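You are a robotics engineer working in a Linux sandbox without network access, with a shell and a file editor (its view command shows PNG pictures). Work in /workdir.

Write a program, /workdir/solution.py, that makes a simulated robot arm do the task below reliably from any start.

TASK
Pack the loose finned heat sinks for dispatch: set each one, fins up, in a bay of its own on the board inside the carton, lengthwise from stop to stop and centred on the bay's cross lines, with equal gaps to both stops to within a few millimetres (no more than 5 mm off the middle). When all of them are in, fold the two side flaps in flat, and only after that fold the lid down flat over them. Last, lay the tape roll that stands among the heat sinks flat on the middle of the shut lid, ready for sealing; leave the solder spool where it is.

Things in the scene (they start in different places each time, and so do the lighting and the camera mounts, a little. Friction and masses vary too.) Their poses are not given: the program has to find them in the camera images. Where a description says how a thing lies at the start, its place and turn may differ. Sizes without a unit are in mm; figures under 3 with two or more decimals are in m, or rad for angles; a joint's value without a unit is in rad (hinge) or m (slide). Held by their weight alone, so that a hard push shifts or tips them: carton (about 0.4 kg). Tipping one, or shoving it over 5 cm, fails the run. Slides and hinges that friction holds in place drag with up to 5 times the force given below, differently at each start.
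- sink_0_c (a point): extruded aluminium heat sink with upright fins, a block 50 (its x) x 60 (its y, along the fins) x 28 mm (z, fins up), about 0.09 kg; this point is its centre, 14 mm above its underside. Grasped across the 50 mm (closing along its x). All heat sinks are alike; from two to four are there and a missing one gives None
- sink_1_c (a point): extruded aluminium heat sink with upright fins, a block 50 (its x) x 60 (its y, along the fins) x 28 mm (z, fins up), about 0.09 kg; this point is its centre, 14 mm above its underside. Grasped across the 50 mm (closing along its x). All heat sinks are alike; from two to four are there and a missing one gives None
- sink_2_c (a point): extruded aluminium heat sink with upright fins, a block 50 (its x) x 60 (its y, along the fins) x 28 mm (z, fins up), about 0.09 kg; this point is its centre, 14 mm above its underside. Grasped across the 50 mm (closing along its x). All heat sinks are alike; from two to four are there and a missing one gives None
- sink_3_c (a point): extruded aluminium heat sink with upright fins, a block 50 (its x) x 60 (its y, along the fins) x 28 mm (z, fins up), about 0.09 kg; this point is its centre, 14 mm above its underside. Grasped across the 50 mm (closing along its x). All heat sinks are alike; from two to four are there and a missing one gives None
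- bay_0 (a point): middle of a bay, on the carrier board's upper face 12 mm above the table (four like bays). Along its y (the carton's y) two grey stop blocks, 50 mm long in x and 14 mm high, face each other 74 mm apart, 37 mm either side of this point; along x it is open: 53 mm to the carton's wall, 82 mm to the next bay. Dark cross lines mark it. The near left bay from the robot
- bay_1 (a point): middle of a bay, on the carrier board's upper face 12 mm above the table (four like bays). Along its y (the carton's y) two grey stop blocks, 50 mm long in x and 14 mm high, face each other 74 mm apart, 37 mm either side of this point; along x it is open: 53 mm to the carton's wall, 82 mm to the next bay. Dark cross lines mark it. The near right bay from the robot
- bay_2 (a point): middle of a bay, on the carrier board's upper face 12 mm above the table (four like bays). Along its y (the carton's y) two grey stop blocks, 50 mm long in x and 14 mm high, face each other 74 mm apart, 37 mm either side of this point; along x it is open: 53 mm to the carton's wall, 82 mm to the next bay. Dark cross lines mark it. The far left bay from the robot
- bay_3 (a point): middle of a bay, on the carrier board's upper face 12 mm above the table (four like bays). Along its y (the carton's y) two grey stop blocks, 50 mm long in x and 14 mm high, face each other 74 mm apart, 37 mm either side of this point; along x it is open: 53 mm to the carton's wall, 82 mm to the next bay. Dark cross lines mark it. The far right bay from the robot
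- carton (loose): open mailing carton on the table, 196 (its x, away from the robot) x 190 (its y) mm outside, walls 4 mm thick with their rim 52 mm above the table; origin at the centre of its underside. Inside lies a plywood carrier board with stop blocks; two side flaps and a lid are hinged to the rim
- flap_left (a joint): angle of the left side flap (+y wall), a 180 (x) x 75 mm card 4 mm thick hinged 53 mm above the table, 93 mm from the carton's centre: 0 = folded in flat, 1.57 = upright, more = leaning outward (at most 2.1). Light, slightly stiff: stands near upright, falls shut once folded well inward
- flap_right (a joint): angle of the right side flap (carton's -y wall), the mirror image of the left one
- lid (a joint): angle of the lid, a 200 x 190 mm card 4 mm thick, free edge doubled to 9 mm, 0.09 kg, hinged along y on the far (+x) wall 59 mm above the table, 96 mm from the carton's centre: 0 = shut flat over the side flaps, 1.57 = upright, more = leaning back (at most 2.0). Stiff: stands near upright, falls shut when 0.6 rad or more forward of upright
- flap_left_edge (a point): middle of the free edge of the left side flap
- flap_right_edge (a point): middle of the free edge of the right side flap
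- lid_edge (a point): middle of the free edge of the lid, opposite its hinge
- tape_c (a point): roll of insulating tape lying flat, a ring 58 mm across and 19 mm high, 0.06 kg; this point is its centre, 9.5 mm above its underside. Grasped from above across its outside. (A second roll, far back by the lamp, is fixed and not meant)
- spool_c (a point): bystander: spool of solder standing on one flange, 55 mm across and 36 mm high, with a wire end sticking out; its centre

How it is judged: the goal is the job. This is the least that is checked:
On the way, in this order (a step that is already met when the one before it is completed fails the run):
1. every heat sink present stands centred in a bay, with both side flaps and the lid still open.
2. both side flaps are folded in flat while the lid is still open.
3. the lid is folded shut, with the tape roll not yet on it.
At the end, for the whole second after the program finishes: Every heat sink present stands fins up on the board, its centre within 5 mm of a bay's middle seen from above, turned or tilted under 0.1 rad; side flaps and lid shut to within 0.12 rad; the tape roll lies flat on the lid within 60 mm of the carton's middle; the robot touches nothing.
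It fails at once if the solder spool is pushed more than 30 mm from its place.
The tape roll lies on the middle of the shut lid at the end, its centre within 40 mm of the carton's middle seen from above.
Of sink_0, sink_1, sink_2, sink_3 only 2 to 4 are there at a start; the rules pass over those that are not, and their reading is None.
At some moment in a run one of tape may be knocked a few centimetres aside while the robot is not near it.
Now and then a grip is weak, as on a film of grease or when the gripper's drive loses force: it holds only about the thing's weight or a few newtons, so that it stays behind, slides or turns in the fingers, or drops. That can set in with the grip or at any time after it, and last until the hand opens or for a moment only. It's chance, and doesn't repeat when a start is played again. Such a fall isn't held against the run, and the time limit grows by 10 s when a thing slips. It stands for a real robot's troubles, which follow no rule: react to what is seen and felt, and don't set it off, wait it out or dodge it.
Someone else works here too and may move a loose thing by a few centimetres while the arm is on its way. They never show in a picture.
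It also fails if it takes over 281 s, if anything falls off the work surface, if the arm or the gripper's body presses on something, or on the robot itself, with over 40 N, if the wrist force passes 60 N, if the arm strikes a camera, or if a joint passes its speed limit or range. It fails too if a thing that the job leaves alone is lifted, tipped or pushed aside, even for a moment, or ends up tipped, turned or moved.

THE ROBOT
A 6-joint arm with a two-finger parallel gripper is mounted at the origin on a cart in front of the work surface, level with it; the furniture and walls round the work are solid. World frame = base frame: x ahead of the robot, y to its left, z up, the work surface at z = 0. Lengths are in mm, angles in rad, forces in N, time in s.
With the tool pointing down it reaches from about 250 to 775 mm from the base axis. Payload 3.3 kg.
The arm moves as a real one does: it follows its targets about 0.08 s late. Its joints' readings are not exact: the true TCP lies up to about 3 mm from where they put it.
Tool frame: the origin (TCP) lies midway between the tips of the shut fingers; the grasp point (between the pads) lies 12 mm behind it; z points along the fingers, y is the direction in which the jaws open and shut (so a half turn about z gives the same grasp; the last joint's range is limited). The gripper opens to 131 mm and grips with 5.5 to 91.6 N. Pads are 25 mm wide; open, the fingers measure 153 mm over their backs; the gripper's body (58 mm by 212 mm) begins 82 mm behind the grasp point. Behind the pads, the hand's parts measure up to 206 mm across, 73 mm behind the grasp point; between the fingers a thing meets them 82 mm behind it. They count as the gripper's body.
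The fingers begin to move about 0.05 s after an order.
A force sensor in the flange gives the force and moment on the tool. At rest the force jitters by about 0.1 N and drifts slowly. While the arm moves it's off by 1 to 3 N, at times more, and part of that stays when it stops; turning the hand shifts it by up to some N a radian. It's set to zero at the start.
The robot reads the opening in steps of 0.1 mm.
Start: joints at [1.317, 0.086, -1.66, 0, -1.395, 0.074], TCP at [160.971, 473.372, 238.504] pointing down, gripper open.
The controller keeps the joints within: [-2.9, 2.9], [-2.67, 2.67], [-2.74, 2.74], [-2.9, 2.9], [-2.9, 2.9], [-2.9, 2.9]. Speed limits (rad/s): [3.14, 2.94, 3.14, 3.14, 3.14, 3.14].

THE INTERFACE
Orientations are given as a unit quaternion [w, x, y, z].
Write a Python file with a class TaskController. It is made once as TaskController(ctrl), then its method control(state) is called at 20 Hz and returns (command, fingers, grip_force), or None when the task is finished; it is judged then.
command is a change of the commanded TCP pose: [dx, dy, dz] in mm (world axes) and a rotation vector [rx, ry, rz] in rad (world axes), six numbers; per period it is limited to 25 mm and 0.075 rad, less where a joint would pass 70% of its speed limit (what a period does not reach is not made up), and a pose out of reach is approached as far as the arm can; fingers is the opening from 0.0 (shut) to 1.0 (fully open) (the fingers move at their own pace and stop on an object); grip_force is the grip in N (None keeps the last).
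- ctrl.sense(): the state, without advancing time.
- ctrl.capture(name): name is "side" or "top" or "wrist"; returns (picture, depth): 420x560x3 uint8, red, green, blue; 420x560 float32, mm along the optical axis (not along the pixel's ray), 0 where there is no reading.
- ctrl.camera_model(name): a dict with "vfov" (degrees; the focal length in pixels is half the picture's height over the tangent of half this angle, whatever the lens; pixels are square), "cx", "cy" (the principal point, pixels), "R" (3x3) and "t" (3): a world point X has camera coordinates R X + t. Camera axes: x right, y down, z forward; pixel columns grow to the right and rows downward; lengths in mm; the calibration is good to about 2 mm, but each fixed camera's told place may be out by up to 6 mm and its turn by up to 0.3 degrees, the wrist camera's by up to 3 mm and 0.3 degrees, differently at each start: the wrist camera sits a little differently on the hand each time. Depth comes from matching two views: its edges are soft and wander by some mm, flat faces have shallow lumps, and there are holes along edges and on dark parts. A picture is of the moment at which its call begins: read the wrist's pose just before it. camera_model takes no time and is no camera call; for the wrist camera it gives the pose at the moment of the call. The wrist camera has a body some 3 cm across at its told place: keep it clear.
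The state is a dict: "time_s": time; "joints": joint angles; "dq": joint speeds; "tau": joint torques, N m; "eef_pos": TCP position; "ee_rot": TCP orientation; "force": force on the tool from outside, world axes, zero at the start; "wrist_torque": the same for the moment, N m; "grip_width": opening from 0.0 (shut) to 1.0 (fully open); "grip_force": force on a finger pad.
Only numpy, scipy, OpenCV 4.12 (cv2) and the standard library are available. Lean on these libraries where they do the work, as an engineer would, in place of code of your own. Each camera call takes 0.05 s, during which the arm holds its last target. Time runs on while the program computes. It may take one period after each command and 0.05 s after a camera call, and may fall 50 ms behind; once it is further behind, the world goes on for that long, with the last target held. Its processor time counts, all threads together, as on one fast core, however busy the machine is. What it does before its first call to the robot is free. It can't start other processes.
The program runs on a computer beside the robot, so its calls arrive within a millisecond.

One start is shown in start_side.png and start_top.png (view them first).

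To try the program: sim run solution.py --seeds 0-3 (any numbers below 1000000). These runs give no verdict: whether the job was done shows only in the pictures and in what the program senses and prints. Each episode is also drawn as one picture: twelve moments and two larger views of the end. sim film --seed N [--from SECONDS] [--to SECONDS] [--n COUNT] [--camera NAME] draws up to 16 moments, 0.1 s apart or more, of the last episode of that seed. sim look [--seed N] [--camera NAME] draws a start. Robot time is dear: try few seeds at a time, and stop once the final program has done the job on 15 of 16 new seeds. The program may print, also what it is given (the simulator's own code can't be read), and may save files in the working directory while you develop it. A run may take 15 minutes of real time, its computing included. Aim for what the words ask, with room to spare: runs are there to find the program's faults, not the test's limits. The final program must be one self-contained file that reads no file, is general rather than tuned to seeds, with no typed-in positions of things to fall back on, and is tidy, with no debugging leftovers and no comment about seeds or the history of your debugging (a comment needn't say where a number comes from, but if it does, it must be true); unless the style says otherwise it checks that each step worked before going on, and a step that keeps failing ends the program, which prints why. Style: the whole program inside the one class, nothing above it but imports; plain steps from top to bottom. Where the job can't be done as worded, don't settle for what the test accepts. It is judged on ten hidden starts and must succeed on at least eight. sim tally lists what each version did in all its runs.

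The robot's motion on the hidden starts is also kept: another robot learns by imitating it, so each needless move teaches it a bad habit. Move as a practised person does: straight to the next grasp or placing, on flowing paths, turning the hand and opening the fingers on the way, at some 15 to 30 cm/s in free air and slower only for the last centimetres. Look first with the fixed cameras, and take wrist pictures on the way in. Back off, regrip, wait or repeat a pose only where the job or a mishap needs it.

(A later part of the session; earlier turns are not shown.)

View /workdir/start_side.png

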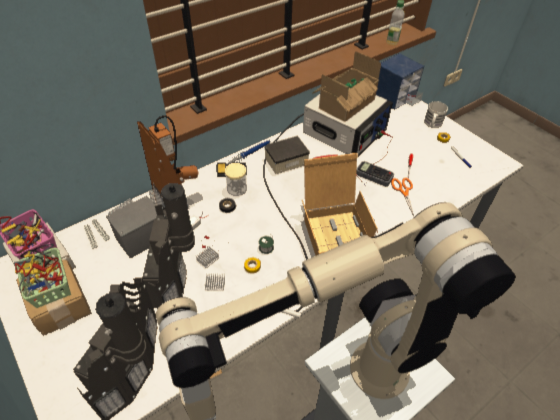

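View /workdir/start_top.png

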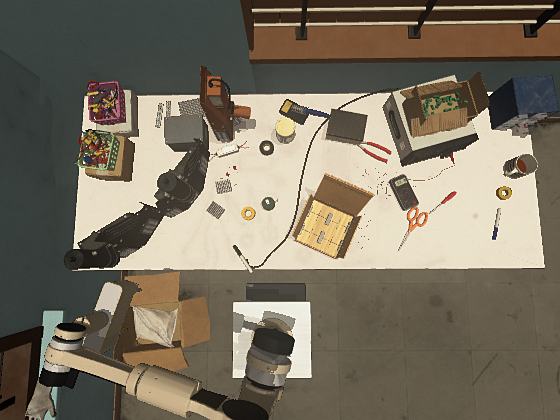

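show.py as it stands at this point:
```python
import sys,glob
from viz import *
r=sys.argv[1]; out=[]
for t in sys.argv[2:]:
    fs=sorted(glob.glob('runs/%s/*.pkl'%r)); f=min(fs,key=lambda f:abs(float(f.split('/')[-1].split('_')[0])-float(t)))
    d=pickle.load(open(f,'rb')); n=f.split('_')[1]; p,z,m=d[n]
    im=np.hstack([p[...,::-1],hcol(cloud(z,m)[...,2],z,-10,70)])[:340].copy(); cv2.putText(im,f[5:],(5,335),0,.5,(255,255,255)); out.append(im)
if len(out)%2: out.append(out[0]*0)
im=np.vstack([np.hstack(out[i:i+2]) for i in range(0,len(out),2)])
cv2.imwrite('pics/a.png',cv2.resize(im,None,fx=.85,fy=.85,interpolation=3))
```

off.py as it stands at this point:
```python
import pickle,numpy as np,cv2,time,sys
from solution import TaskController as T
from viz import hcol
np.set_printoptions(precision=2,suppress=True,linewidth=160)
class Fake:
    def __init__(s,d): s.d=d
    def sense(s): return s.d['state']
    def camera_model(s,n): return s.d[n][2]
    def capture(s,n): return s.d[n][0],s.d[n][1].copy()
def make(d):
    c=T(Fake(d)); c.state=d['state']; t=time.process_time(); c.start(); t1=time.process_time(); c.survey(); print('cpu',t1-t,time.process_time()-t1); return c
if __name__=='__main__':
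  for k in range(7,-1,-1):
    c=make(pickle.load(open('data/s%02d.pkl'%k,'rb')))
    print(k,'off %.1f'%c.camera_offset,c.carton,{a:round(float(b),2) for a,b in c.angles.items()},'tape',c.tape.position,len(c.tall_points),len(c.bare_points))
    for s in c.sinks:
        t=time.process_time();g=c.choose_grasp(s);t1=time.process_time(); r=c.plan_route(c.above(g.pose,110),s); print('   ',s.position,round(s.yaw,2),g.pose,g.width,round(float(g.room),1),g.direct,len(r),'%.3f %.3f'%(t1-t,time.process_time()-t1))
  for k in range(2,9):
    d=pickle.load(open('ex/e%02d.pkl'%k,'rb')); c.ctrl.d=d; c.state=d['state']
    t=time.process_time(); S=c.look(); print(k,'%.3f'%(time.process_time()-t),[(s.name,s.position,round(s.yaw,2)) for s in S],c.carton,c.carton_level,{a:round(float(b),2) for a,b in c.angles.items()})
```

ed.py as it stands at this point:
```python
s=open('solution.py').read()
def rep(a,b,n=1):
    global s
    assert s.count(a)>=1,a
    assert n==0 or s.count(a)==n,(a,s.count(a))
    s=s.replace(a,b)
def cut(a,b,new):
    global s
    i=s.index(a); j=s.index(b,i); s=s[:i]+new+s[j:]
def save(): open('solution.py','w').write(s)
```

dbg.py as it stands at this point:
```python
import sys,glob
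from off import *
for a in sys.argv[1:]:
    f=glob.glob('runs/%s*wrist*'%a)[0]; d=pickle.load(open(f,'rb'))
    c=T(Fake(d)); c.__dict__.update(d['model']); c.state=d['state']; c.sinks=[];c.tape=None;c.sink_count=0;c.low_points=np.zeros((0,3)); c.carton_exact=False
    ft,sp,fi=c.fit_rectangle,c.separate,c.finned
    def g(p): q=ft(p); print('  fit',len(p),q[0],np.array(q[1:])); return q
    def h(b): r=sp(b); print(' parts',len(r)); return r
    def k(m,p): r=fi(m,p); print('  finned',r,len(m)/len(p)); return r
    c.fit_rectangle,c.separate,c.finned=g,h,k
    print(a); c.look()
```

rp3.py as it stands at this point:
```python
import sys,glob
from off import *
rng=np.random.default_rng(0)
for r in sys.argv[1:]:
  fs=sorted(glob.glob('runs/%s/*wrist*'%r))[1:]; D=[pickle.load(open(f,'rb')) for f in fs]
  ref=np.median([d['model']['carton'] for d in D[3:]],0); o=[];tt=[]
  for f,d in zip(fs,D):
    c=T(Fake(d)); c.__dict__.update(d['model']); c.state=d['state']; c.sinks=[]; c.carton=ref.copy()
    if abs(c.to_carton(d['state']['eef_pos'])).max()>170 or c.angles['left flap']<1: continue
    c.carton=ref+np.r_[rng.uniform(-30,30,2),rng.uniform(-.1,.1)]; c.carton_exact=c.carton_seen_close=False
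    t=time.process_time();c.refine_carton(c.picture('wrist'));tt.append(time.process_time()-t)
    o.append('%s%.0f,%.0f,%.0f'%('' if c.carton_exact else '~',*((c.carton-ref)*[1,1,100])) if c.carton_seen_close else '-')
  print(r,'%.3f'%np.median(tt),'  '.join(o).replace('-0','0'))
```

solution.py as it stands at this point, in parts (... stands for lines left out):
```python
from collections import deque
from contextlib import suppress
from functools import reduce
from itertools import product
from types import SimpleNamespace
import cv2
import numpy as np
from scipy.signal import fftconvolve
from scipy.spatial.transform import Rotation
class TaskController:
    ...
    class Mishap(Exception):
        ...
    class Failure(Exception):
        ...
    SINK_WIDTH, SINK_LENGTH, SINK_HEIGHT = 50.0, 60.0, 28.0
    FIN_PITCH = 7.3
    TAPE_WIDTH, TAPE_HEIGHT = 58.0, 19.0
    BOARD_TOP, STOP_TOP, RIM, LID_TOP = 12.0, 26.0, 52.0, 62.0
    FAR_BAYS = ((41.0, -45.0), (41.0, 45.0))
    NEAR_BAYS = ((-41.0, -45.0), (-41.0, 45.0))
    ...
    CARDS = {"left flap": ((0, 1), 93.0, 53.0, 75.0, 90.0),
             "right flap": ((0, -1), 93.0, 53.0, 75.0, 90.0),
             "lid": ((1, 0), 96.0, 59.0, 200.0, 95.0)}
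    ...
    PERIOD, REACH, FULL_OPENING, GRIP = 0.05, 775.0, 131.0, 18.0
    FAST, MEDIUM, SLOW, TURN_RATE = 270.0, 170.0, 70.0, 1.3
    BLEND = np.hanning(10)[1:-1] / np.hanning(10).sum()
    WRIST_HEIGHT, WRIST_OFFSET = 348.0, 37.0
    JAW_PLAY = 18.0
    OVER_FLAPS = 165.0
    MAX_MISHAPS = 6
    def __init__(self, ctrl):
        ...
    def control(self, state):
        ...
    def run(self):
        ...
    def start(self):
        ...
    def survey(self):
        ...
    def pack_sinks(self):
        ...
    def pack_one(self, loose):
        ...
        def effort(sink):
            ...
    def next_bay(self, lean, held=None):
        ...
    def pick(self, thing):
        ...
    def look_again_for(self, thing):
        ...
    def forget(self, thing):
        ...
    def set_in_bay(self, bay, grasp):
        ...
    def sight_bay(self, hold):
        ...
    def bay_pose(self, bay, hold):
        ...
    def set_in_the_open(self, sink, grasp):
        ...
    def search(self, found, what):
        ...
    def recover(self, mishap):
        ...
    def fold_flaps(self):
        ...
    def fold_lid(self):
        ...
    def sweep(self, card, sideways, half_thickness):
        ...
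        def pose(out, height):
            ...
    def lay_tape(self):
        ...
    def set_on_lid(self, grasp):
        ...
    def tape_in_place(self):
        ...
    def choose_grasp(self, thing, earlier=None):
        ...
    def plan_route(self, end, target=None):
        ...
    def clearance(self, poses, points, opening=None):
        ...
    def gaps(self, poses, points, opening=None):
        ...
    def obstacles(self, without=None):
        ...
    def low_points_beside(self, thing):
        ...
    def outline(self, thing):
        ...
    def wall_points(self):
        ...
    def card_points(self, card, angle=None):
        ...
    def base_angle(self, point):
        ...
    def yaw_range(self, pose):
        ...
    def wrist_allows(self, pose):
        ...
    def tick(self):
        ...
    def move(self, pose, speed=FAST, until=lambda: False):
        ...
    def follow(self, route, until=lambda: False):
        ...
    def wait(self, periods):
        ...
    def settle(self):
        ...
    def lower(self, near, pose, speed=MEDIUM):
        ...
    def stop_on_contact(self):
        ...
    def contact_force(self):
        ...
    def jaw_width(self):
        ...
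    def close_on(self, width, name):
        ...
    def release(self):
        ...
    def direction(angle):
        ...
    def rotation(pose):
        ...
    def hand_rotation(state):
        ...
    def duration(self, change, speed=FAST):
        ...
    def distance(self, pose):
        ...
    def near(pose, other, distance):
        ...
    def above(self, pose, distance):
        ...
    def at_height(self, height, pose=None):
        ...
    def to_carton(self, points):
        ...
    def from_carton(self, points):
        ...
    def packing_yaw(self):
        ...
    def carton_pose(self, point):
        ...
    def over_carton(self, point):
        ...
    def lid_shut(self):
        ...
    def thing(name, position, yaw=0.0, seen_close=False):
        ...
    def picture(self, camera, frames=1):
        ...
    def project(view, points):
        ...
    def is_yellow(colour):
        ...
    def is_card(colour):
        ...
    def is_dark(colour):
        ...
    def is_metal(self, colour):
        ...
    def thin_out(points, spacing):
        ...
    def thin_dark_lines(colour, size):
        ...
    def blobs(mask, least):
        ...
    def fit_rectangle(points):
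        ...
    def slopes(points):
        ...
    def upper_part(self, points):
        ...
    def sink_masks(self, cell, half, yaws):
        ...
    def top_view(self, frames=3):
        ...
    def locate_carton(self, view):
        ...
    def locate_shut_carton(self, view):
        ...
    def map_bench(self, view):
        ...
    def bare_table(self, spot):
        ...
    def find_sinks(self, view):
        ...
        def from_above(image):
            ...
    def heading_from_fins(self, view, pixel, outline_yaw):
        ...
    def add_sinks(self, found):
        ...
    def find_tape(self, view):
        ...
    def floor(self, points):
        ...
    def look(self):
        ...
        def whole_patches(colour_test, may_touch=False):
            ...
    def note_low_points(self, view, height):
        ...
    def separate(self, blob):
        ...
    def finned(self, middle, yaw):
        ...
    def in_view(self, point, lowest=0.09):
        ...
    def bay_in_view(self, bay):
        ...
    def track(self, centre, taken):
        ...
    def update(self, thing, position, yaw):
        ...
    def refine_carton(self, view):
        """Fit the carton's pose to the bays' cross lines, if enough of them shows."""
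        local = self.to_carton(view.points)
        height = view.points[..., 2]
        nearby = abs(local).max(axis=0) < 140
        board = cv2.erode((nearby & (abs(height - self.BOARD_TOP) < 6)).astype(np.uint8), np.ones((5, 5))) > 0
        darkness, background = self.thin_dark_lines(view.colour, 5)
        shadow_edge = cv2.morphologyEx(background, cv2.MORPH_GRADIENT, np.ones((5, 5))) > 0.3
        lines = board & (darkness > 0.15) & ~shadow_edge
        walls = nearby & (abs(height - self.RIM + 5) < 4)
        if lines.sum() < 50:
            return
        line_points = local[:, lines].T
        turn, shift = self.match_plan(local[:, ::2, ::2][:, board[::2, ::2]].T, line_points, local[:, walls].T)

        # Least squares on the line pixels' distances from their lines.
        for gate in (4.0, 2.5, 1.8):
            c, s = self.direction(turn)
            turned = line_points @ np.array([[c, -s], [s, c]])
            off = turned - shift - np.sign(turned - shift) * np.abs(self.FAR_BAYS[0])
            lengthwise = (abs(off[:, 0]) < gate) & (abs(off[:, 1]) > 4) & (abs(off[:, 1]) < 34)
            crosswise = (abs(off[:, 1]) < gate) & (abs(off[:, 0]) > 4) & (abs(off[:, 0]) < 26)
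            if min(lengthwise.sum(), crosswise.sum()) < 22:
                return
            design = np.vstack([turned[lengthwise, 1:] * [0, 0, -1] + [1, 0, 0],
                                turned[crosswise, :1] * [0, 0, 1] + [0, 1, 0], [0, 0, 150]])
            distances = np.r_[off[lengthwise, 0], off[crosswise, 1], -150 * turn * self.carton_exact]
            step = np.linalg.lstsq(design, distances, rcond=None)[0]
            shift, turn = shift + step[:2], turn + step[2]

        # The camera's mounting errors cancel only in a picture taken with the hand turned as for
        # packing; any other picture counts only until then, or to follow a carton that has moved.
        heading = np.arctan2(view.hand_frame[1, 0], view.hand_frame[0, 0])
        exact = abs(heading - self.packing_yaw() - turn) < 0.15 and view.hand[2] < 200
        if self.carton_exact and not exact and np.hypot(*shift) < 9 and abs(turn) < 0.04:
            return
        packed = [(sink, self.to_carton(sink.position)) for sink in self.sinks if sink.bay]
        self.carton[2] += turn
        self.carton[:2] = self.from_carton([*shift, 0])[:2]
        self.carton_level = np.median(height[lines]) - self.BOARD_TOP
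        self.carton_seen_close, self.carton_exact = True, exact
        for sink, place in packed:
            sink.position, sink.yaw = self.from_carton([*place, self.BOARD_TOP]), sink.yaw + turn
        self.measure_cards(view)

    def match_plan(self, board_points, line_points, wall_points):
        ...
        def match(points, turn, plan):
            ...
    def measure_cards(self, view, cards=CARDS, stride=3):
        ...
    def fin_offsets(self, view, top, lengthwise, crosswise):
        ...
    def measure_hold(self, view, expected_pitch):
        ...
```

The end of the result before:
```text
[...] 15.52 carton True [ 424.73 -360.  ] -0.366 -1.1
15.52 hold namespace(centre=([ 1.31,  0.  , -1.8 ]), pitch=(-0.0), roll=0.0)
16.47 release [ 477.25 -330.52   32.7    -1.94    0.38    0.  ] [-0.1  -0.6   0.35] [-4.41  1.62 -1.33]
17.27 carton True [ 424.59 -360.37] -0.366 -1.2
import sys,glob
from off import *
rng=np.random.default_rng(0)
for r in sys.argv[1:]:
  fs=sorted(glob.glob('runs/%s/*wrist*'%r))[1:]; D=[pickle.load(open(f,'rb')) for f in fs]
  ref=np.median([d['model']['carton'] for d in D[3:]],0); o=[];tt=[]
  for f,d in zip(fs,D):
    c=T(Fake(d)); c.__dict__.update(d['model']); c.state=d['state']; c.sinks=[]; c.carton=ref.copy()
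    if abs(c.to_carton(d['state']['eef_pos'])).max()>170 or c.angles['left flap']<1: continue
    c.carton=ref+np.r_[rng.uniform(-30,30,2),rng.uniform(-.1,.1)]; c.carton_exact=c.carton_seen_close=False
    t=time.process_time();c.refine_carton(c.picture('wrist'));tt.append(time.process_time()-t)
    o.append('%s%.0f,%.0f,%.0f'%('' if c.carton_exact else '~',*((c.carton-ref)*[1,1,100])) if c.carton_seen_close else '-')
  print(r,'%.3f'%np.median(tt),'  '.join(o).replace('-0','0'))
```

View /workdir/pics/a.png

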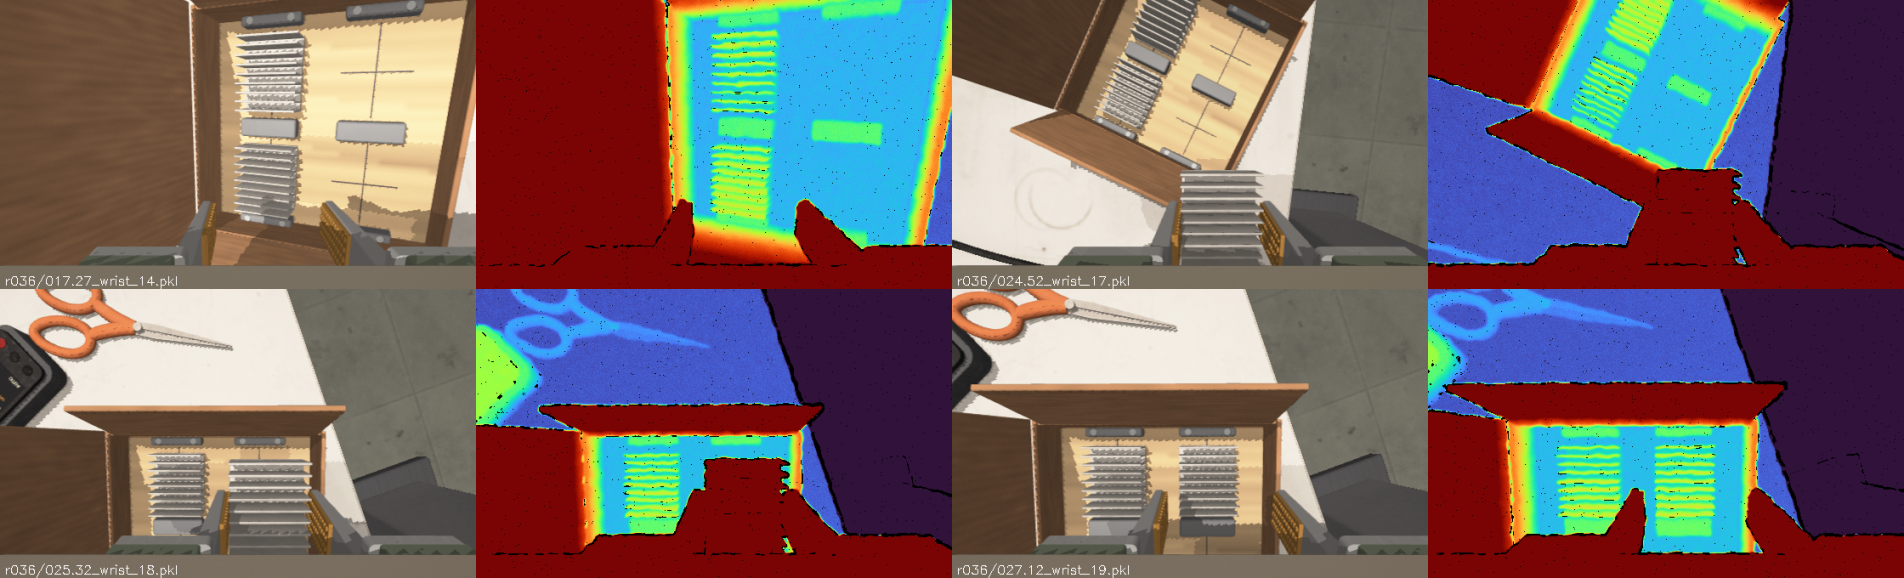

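```bash
cd /workdir && cat acc.py; python3 acc.py r036:17.27 r036:27.12 r036:41.17; awk '$1>25.3&&$1<27.4' runs/r036/traj.txt | cut -d' ' -f1-10,14-18
```

View /workdir/pics/a.png

```text
import sys,glob
from viz import *
def load(r,t):
    fs=sorted(glob.glob('runs/%s/*wrist*.pkl'%r)); f=min(fs,key=lambda f:abs(float(f.split('/')[-1].split('_')[0])-float(t)))
    return pickle.load(open(f,'rb'))
from scipy.spatial.transform import Rotation as Ro
import off
def draw(d):
    c=off.T(off.Fake(d)); c.__dict__.update(d['model']); c.state=d['state']; c.sinks=[]
    v=c.picture('wrist'); ok=c.refine_carton(v); print(ok,c.carton_level)
    a=np.arange(-100,100,.25)+.125; X,Y=np.meshgrid(a,-a); out=[]
    hand=Ro.from_quat(d['state']['ee_rot'],scalar_first=True).as_matrix()
    for z in (12,40):
        P=c.from_carton(np.stack([X,Y,X*0+z],-1).reshape(-1,3))+c.camera_offset*hand[:,1]
        P=(P-v.origin)@v.frame.T; uv=(P[:,:2]/P[:,2:]*v.focal+v.centre).astype('f4').reshape(800,800,2)
        im=cv2.remap(v.colour[...,::-1],uv,None,2)
        for bx in(41,-41):
            for by in (45,-45):
                if z==40: cv2.rectangle(im,(400+4*(bx-25),400-4*(by+30)),(400+4*(bx+25),400-4*(by-30)),(0,0,255))
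                else: cv2.drawMarker(im,(400+4*bx,400-4*by),(0,0,255),0,30)
        out.append(im)
    return np.hstack(out)
if __name__=='__main__':
    cv2.imwrite('pics/a.png',np.vstack([draw(load(*a.split(':'))) for a in sys.argv[1:]]))
25.317 371.616 -387.227 123.445 370.521 -386.881 95.193 -1.937 0.0 -0.17 -3.188 2.222 -0.37 49.828 17.996
25.417 369.291 -385.349 105.42 370.52 -386.883 87.061 -1.937 0.0 -0.17 -4.686 3.086 -1.355 49.828 17.996
25.467 370.083 -386.072 100.551 370.518 -386.888 79.181 -1.937 0.0 -0.17 -4.032 2.442 1.486 49.828 17.996
25.517 371.614 -387.368 94.544 370.515 -386.896 71.498 -1.937 0.0 -0.17 -3.412 1.977 0.996 49.828 17.996
25.567 372.113 -387.756 87.137 370.511 -386.906 64.281 -1.937 0.0 -0.17 -2.018 2.185 0.998 49.828 17.996
25.617 371.947 -387.57 79.117 370.507 -386.916 57.814 -1.937 0.0 -0.17 -3.624 1.523 -0.986 49.828 17.996
25.667 371.632 -387.276 71.225 370.504 -386.924 52.265 -1.937 0.0 -0.17 -4.5 1.035 -0.812 49.828 13.491
25.717 371.46 -387.145 63.916 370.503 -386.928 47.605 -1.937 0.0 -0.17 -4.538 1.957 -0.862 49.953 5.47
25.767 371.304 -387.05 57.258 370.502 -386.93 43.624 -1.937 0.0 -0.17 -4.125 1.426 -1.353 49.828 18.0
25.817 371.126 -386.952 51.481 370.502 -386.931 40.018 -1.937 0.0 -0.17 -3.322 1.225 -1.47 49.828 18.0
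25.867 370.984 -386.849 46.602 370.502 -386.931 36.518 -1.937 0.0 -0.17 -3.776 1.377 -0.942 49.828 18.0
25.917 370.994 -386.841 42.508 370.502 -386.931 33.109 -1.937 0.0 -0.17 -3.38 1.714 -0.863 49.828 18.0
25.967 371.094 -386.913 38.882 370.502 -386.931 30.022 -1.937 0.0 -0.17 -3.226 0.852 -0.506 49.828 18.0
26.017 371.19 -386.988 35.45 370.502 -386.931 27.517 -1.937 0.0 -0.17 -3.935 0.447 -1.127 49.828 18.0
26.067 371.197 -386.979 32.162 370.502 -386.931 25.767 -1.937 0.0 -0.17 -3.694 1.233 -0.298 49.828 18.0
26.117 371.042 -386.869 29.165 370.502 -386.931 24.772 -1.937 0.0 -0.17 -4.098 1.161 -1.036 49.828 18.0
26.167 370.856 -386.71 26.795 370.502 -386.931 24.359 -1.937 0.0 -0.17 -4.041 1.579 -1.23 49.828 18.0
26.217 370.79 -386.692 25.395 370.502 -386.931 24.268 -1.937 0.0 -0.17 -3.469 3.646 7.939 49.828 18.0
26.267 370.88 -386.954 25.025 370.502 -386.931 24.268 -1.937 0.0 -0.17 -4.37 3.435 7.821 49.828 18.001
26.317 370.935 -387.082 25.022 370.502 -386.931 24.268 -1.937 0.0 -0.17 -5.162 3.303 6.72 49.828 18.001
26.367 370.966 -387.115 25.049 370.502 -386.931 24.268 -1.937 0.0 -0.17 -5.138 2.817 6.595 49.828 18.0
26.417 371.078 -387.135 24.977 370.502 -386.931 24.268 -1.937 0.0 -0.17 -3.864 1.152 0.724 54.861 0.0
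26.467 371.121 -387.125 24.859 370.502 -386.931 24.268 -1.937 0.0 -0.17 -4.328 1.832 0.413 62.914 0.0
26.517 370.97 -387.029 24.707 370.513 -386.9 24.461 -1.937 0.0 -0.17 -4.388 1.629 0.182 66.185 0.0
26.567 370.778 -386.973 24.552 370.567 -386.76 25.331 -1.937 0.0 -0.17 -4.61 1.878 -0.09 67.318 0.0
26.617 370.574 -386.95 24.459 370.696 -386.423 27.434 -1.937 0.0 -0.17 -4.387 1.619 0.031 67.821 0.0
26.667 370.552 -386.962 24.458 370.923 -385.831 31.13 -1.937 0.0 -0.17 -4.296 1.735 0.317 67.947 0.0
26.717 370.531 -386.931 24.546 371.252 -384.973 36.588 -1.937 0.0 -0.17 -3.517 1.812 -0.762 67.947 0.0
26.767 369.328 -386.394 25.923 371.671 -383.881 43.876 -1.937 0.0 -0.17 -3.693 1.928 -0.808 67.947 0.0
26.817 367.249 -385.189 29.368 372.156 -382.615 52.925 -1.937 0.0 -0.17 -4.639 1.437 -2.156 67.947 0.0
26.867 366.034 -383.668 35.356 372.686 -381.232 63.569 -1.937 0.0 -0.17 -4.845 0.759 -2.131 67.947 0.0
26.917 366.335 -382.517 43.978 373.248 -379.765 75.615 -1.937 0.0 -0.17 -4.265 1.397 -1.986 67.947 0.0
26.967 367.299 -381.612 54.581 373.836 -378.232 88.744 -1.937 0.0 -0.17 -4.811 1.102 -1.416 67.947 0.0
27.017 368.218 -380.529 66.506 374.438 -376.662 102.47 -1.937 0.0 -0.17 -4.768 0.597 -1.155 67.947 0.0
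27.067 369.083 -379.252 79.52 375.043 -375.083 116.366 -1.937 0.0 -0.17 -4.124 1.822 0.494 67.947 0.0
27.117 369.945 -377.873 93.284 375.788 -373.229 129.874 -1.935 0.0 -0.17 -4.911 1.712 0.437 67.947 0.0
27.217 373.147 -377.017 116.498 377.025 -370.408 142.015 -1.929 0.0 -0.17 -3.584 0.741 -0.174 67.947 0.0
27.267 373.151 -375.509 124.197 379.155 -365.831 151.674 -1.912 0.0 -0.17 -3.43 -0.251 -1.281 72.854 0.0
27.317 372.811 -372.394 133.618 382.44 -358.983 158.123 -1.883 0.0 -0.17 -4.673 1.252 -1.153 76.125 0.0
27.367 374.673 -368.866 144.016 386.88 -349.864 161.363 -1.842 0.0 -0.17 -4.398 0.388 -0.644 77.384 0.0
Traceback (most recent call last):
  File "/workdir/acc.py", line 24, in <module>
    cv2.imwrite('pics/a.png',np.vstack([draw(load(*a.split(':'))) for a in sys.argv[1:]]))
                                        ~~~~^^^^^^^^^^^^^^^^^^^^^
  File "/workdir/acc.py", line 10, in draw
    v=c.picture('wrist'); ok=c.refine_carton(v); print(ok,c.carton_level)
                             ~~~~~~~~~~~~~~~^^^
  File "/workdir/solution.py", line 1180, in refine_carton
    distances = np.r_[off[lengthwise, 0], off[crosswise, 1], -150 * turn * self.carton_exact]
                                                                           ^^^^^^^^^^^^^^^^^
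AttributeError: 'TaskController' object has no attribute 'carton_exact'
```

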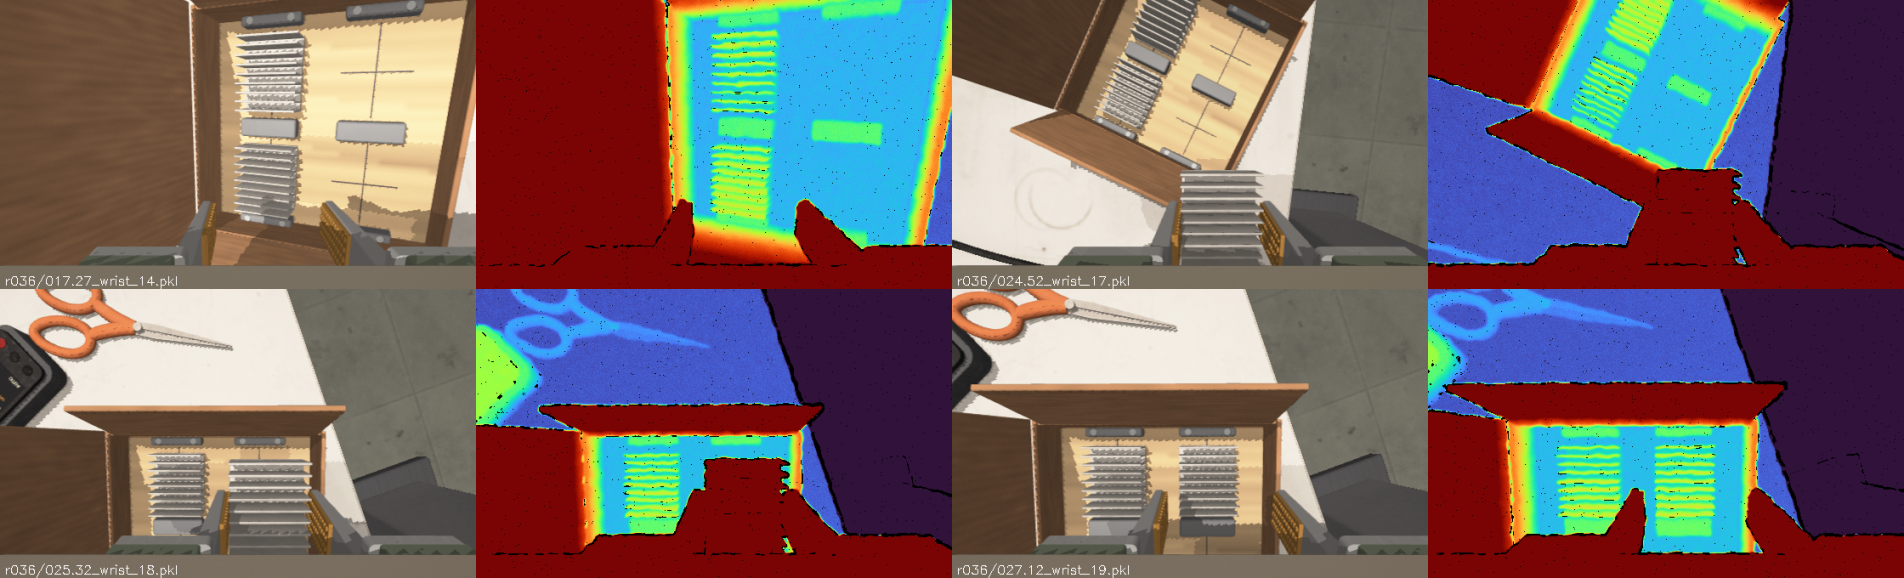

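```bash
cd /workdir && sed -i 's/c.sinks=\[\]$/c.sinks=[]; c.carton_exact=True/' acc.py && python3 acc.py r036:27.12 r036:41.17; python3 show.py r036 38.72 39.37 >/dev/null; cp pics/a.png pics/b.png;  python3 acc.py r036:27.12 r036:41.17; grep look runs/r036/log.txt | awk '$1>9&&$1<18' | cut -c1-300
```

View /workdir/pics/a.png

View /workdir/pics/b.png

```text
None -1.226017
None -0.3285246
None -1.226017
None -0.3285246
9.46 look [ 425.31 -405.97  100.09] [('h', array([ 448.  , -416.43,   10.53]), 1.21, (41.0, -45.0), array([ 40.61, -44.43]))]
11.57 look [675.83 -29.97 122.94] [('h', array([682.24, -12.94,  -0.95]), 0.78, None, '')]
11.97 look [680.51 -17.69  67.06] [('h', array([682.25, -13.51,  -0.8 ]), 0.79, None, '')]
17.27 look [ 457.79 -319.16   99.21] [('h', array([ 446.61, -416.39,   10.77]), 1.21, (41.0, -45.0), array([ 40.61, -44.43])), ('h', array([ 479.2 , -332.89,   10.62]), 1.2, (41.0, 45.0), array([41.16, 45.2 ]))]
```

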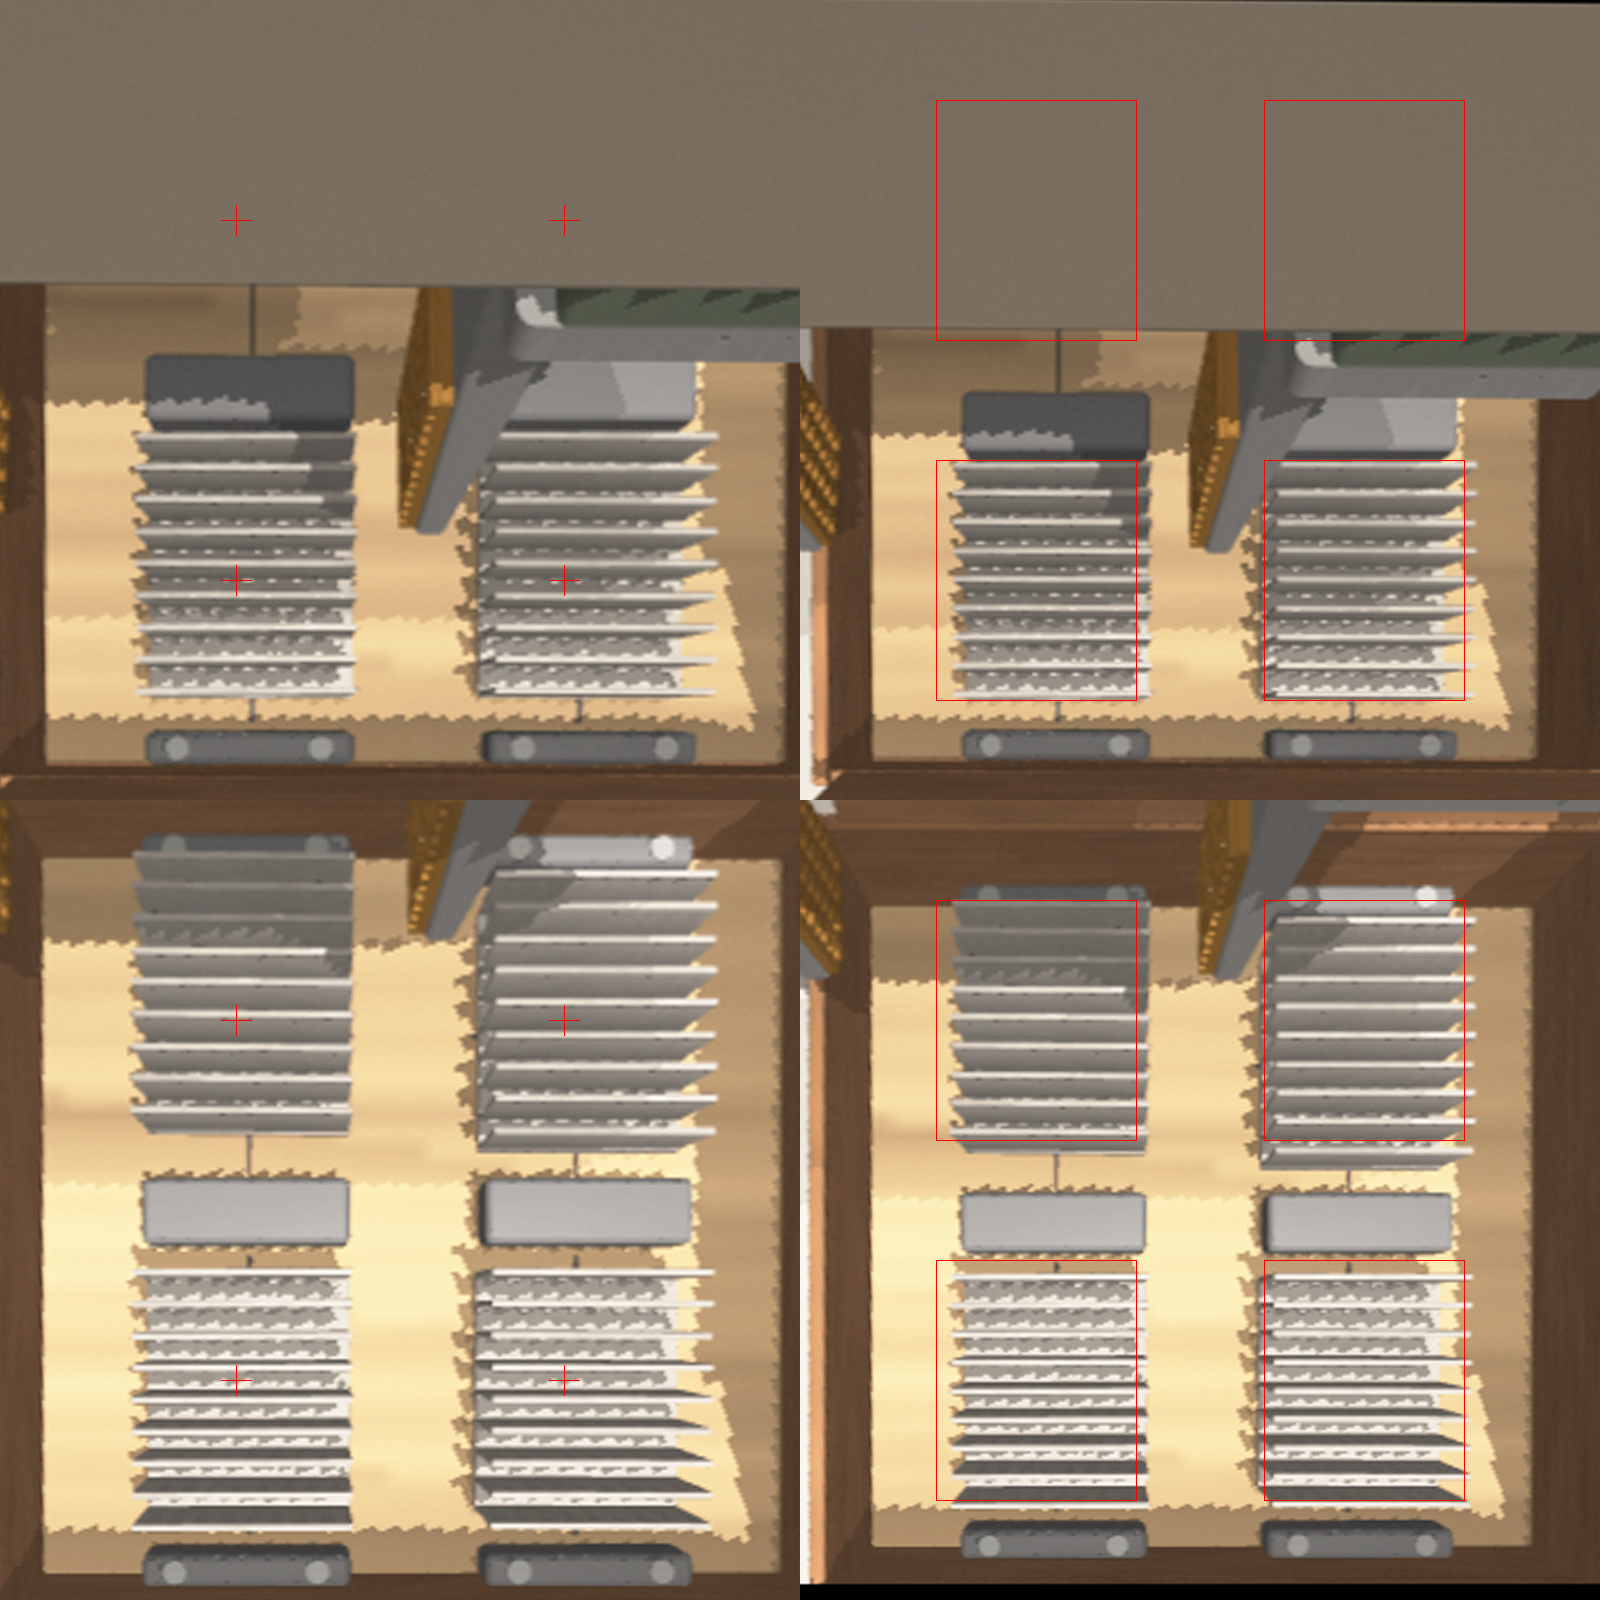

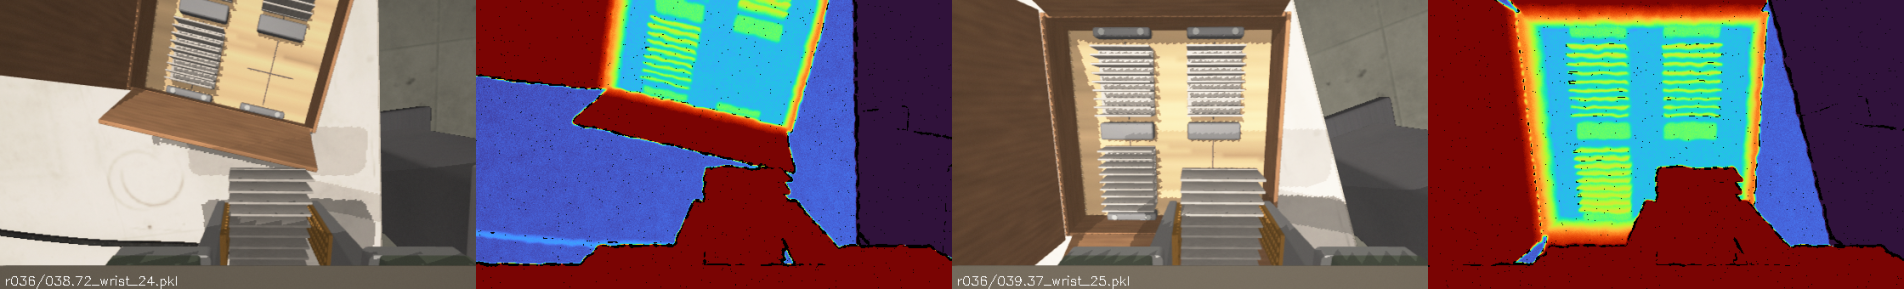

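```bash
cd /workdir && sed 's/^            design = np.vstack(\[turned\[lengthwise/            self.D=(lines,lengthwise,crosswise,off,turned-shift,board)\n&/' solution.py > sol_dbg.py; cat > dbg4.py <<'EOF'
import sys,glob
from off import *
from sol_dbg import TaskController as T
ims=[]
for a in sys.argv[1:]:
    f=glob.glob('runs/%s*wrist*'%a)[0]; d=pickle.load(open(f,'rb'))
    c=T(Fake(d)); c.__dict__.update(d['model']); c.state=d['state']; c.sinks=[]; c.carton_exact=True
    v=c.picture('wrist'); c.refine_carton(v); L,lw,cw,off,_,B=c.D; im=v.colour[...,::-1].copy(); im[B,0]=200
    r,k=np.nonzero(L); im[r,k]=(255,0,0); im[r[lw],k[lw]]=(0,255,0); im[r[cw],k[cw]]=(0,0,255); print(lw.sum(),cw.sum())
    ims.append(cv2.resize(im[:320,100:420],None,fx=3,fy=3,interpolation=0))
cv2.imwrite('pics/a.png',np.hstack(ims))
EOF
python3 dbg4.py r036/039.37 r036/041.17
```

View /workdir/pics/a.png

```text
60 56
25 60
```

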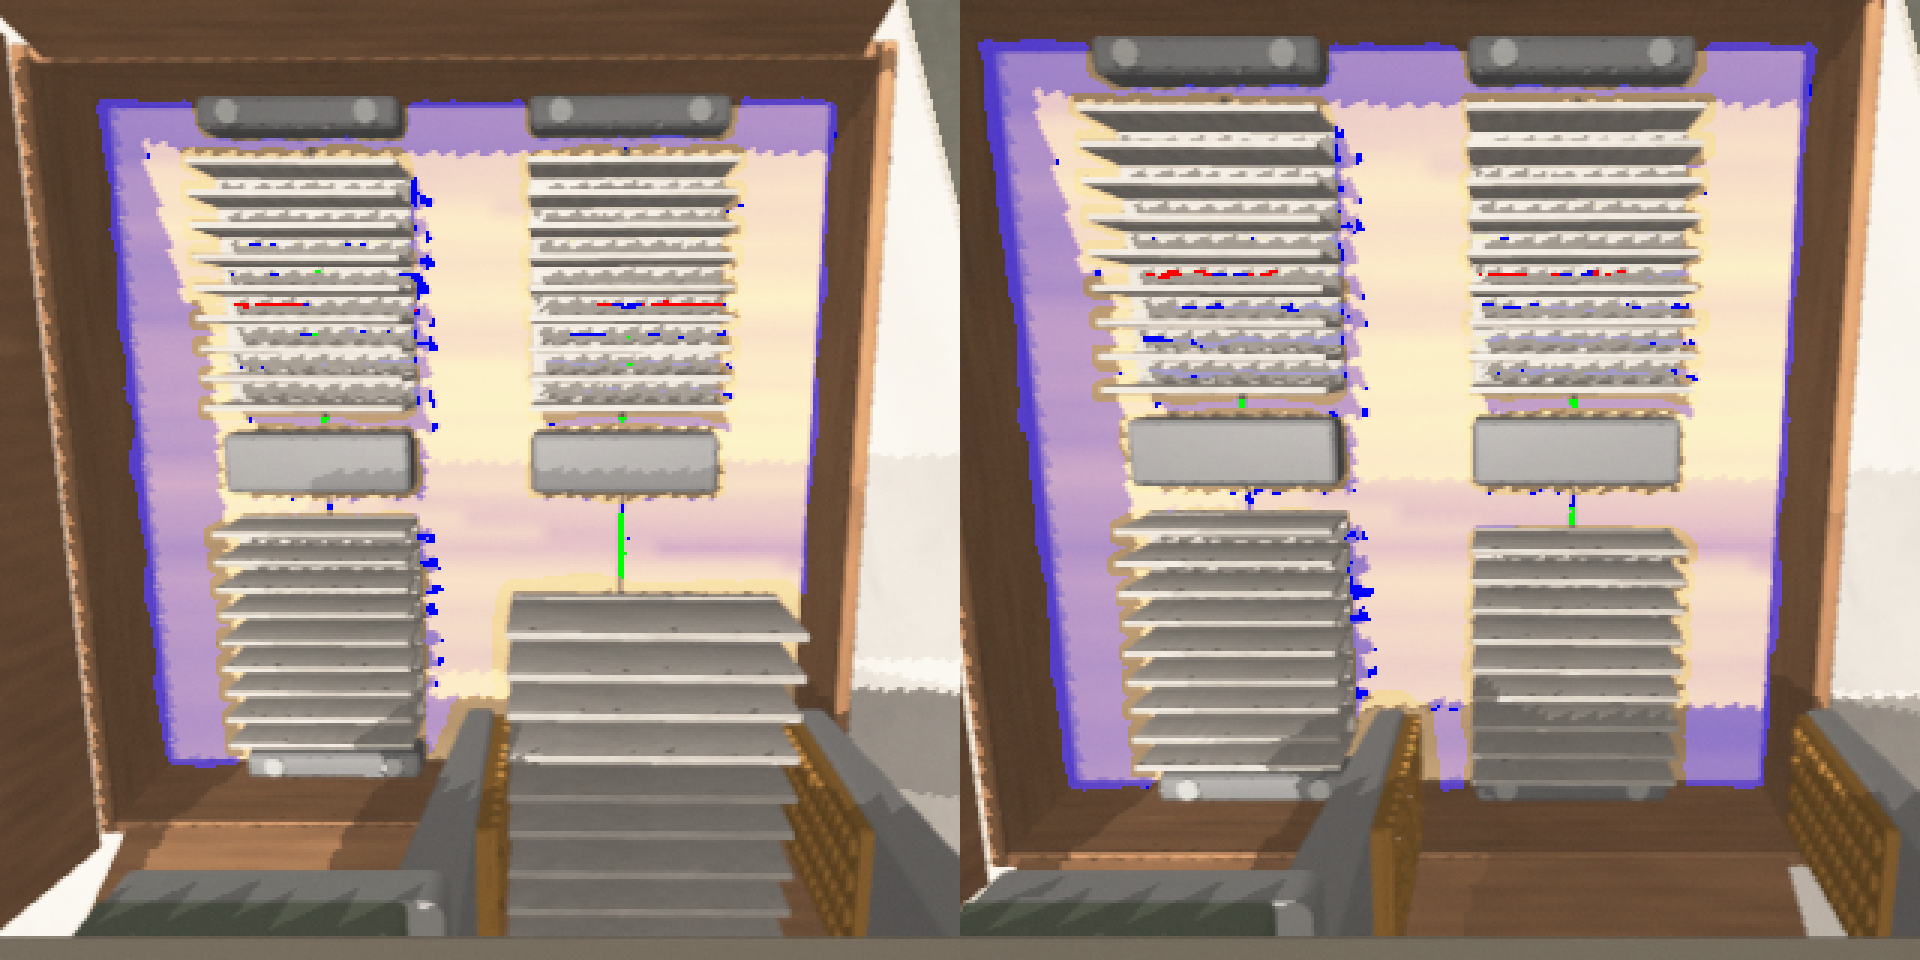

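```bash
cd /workdir && cp solution.py before13.py && cat > p21.py <<'EOF'
from ed import *
rep('''        board = cv2.erode((nearby & (abs(height - self.BOARD_TOP) < 6)).astype(np.uint8), np.ones((5, 5))) > 0
''','''        # Closing covers the grooves of packed heat sinks, whose shadows would pass for lines.
        covered = cv2.morphologyEx((height > self.BOARD_TOP + 6).astype(np.uint8), cv2.MORPH_CLOSE, np.ones((15, 15)))
        board = nearby & (abs(height - self.BOARD_TOP) < 6) & (covered == 0)
        board = cv2.erode(board.astype(np.uint8), np.ones((5, 5))) > 0
''')
rep('''        covered = cv2.morphologyEx((height > self.BOARD_TOP + 6).astype(np.uint8), cv2.MORPH_CLOSE, np.ones((15, 15)))
''','''        covered = (height > self.BOARD_TOP + 6).astype(np.uint8)
        covered = cv2.morphologyEx(covered, cv2.MORPH_CLOSE, np.ones((15, 15)))
''')
save()
EOF
python3 p21.py; cat > rp10.py <<'EOF'
import sys,glob
from off import *
import before13
for r in sorted(glob.glob('runs/r0*'))[9:]:
  fs=sorted(glob.glob(r+'/*wrist*'))[1:]; D=[pickle.load(open(f,'rb')) for f in fs]
  ref=np.median([d['model']['carton'] for d in D[4:]],0); o=[]
  for f,d in zip(fs,D):
    res=[]
    for K in (before13.TaskController,T):
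        c=K(Fake(d)); c.__dict__.update(d['model']); c.angles=dict(c.angles); c.state=d['state']; c.sinks=[]; c.carton=ref.copy()
        if abs(c.to_carton(d['state']['eef_pos'])).max()>170 or c.angles['left flap']<1: break
        c.carton_exact=c.carton_seen_close=False; c.refine_carton(c.picture('wrist'))
        res.append('%s%.0f,%.0f'%('' if c.carton_exact else '~',*((c.carton-ref)[:2])) if c.carton_seen_close else '-')
    if res: o.append(res[0] if res[0]==res[1] else '[%s>%s]'%tuple(res))
  print(r[5:],' '.join(o).replace('-0','0'))
EOF
python3 rp10.py
```

```text
r009 ~-2,0 -1,-1 -1,-1 -1,0 -1,0 0,1 0,0 0,0 0,0 0,1 ~-1,0 -1,0 [-1,0>-1,-1] 0,0 1,0 - -
r010 ~-1,2 -1,1 -1,0 -1,1 0,0 -1,0 0,0 1,0 1,0 -
r011 ~-1,0 2,1 1,0 -1,0 0,1 0,0 ~0,-1 - - 0,0 [1,0>1,0] - -
r012 ~-2,0 0,0 0,-1 ~-1,0 0,0 0,-1 ~-1,0 [1,0>1,0] - [1,0>1,0] ~-1,0 0,0 - -
r013 ~-2,0 1,0 1,0 ~-3,0 0,0 -1,0 -2,-1 0,0 0,-1 ~-5,-1 - - - - - 1,0 - -
r014 -1,0 1,1 1,1 -2,0 0,1 -1,0 -1,-1 [1,0>2,0] - 1,0 [-2,-1>-1,-1] [0,-1>0,0] - -
r015 - - - - -
r016 ~18,9 0,0 1,0 ~-3,-1 -1,0 0,0 -
r017 ~0,1 - 3,0 4,0 - 1,0 3,-1 -
r018 ~0,1 ~1,0 ~1,0 1,-1 1,-2 ~-1,1 0,0 0,0 0,0 -1,-1 [0,0>0,0] 0,0 0,0 0,0 0,0 0,0 0,0 [0,0>0,0] [-1,0>0,0] 0,0 [0,0>0,0] -1,-1 0,0 [0,0>0,0] 0,0 0,0 [0,0>0,0] [0,0>0,-1] 0,0 [0,0>0,0] 0,0 0,0 [0,0>0,0] 0,0 0,0 [0,0>0,0] [0,0>0,-1]
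r019 -1,0 1,0 0,0 1,0 1,0 ~1,0 ~1,-1 ~2,0 ~2,-1 ~2,-2 ~1,0 0,0 -1,-1 0,-1 -1,0 ~1,-1 ~1,-1 ~1,0 1,0 1,0 ~-1,1 [0,0>0,0] 0,1 0,0 0,0 0,0 [0,0>0,0] 0,0 0,0 0,0 0,0 0,0
r020 -1,0 0,0 ~-1,0 0,-1 0,0 0,-1 0,-1 - 0,0
r021 -6,2 -4,2 -4,2 -4,2 -4,2 -4,2 -4,1 -3,2 -3,2 -3,1 -2,2 -2,1 -3,1 -1,1 -1,1 -2,0 0,1 -1,0 -1,0 0,0 0,0 0,-1 1,0 [1,0>1,-1] 1,-1 2,0 2,-1 2,-1 3,-1 3,-1 2,-2 4,-1 4,-2 3,-2 5,-2 4,-2 4,-3 5,-2 5,-2 5,-3
r022 -2,0 [0,0>0,0] ~1,-1 ~-1,0
r023 -2,1 0,1 0,0 0,1 0,1 0,0 [0,0>0,0] 0,1 0,1 0,0 ~-2,0 -1,0 [-1,0>-1,0] ~-3,0 - [0,-1>1,-1] 0,0 0,0 0,0 - - - [0,-1>0,-1] ~-3,0 [-1,0>-1,-1] - -
r024 -2,0 0,0 ~-1,0 ~-1,0 ~-1,-1 ~-1,0 0,0 0,0 0,0 0,0 [0,0>0,0] 0,0 0,0 0,0 0,0 0,0 0,0 0,0 -3,0 -2,1 ~-1,0 ~-2,1 -1,0 -1,0 -1,0 ~-2,0 [1,-2>1,-1] 1,-1 1,-1 ~-2,-1 - - -
r025 ~-2,2 0,1 [0,1>0,1] 0,1 1,0 1,-1 ~-3,1 -1,0 -1,0 -
r026 - 0,-1 0,0 - - - - -1,-2 1,-1 -
r027 ~-2,0 0,0 0,1 - [1,0>1,0] - -1,-1 0,0 -
r028 0,1 2,1 1,0 0,0 - - ~-1,0 0,-1 0,-1 -
r029 - 0,0 - - -1,0 [0,0>0,-1] -
r030 ~-1,0 1,0 1,0 ~-1,0 0,0 [0,0>0,0] -
r031 -1,0 1,0 [1,0>1,0] ~-1,0 0,0 0,0 -
r032 ~-2,1 1,0 1,0 ~-1,1 0,0 0,0 -
r033 0,1 1,0 1,0 -1,1 0,1 0,0 -
r034 ~-1,1 0,0 0,0 ~-3,1 - - ~-3,0 -1,0 -1,0 -
r035 ~0,1 0,0 0,0 ~-1,1 -1,0 -1,0 -
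r036 0,1 1,0 1,0 -1,1 0,0 [0,0>0,0] ~-2,-1 - - ~-2,0 [1,4>-] [1,3>-] -
r037 - -1,-1 1,0 - -2,0 [0,0>0,0] -
r038 ~0,0 1,0 1,0 ~0,0 0,0 [0,0>0,0] -
```

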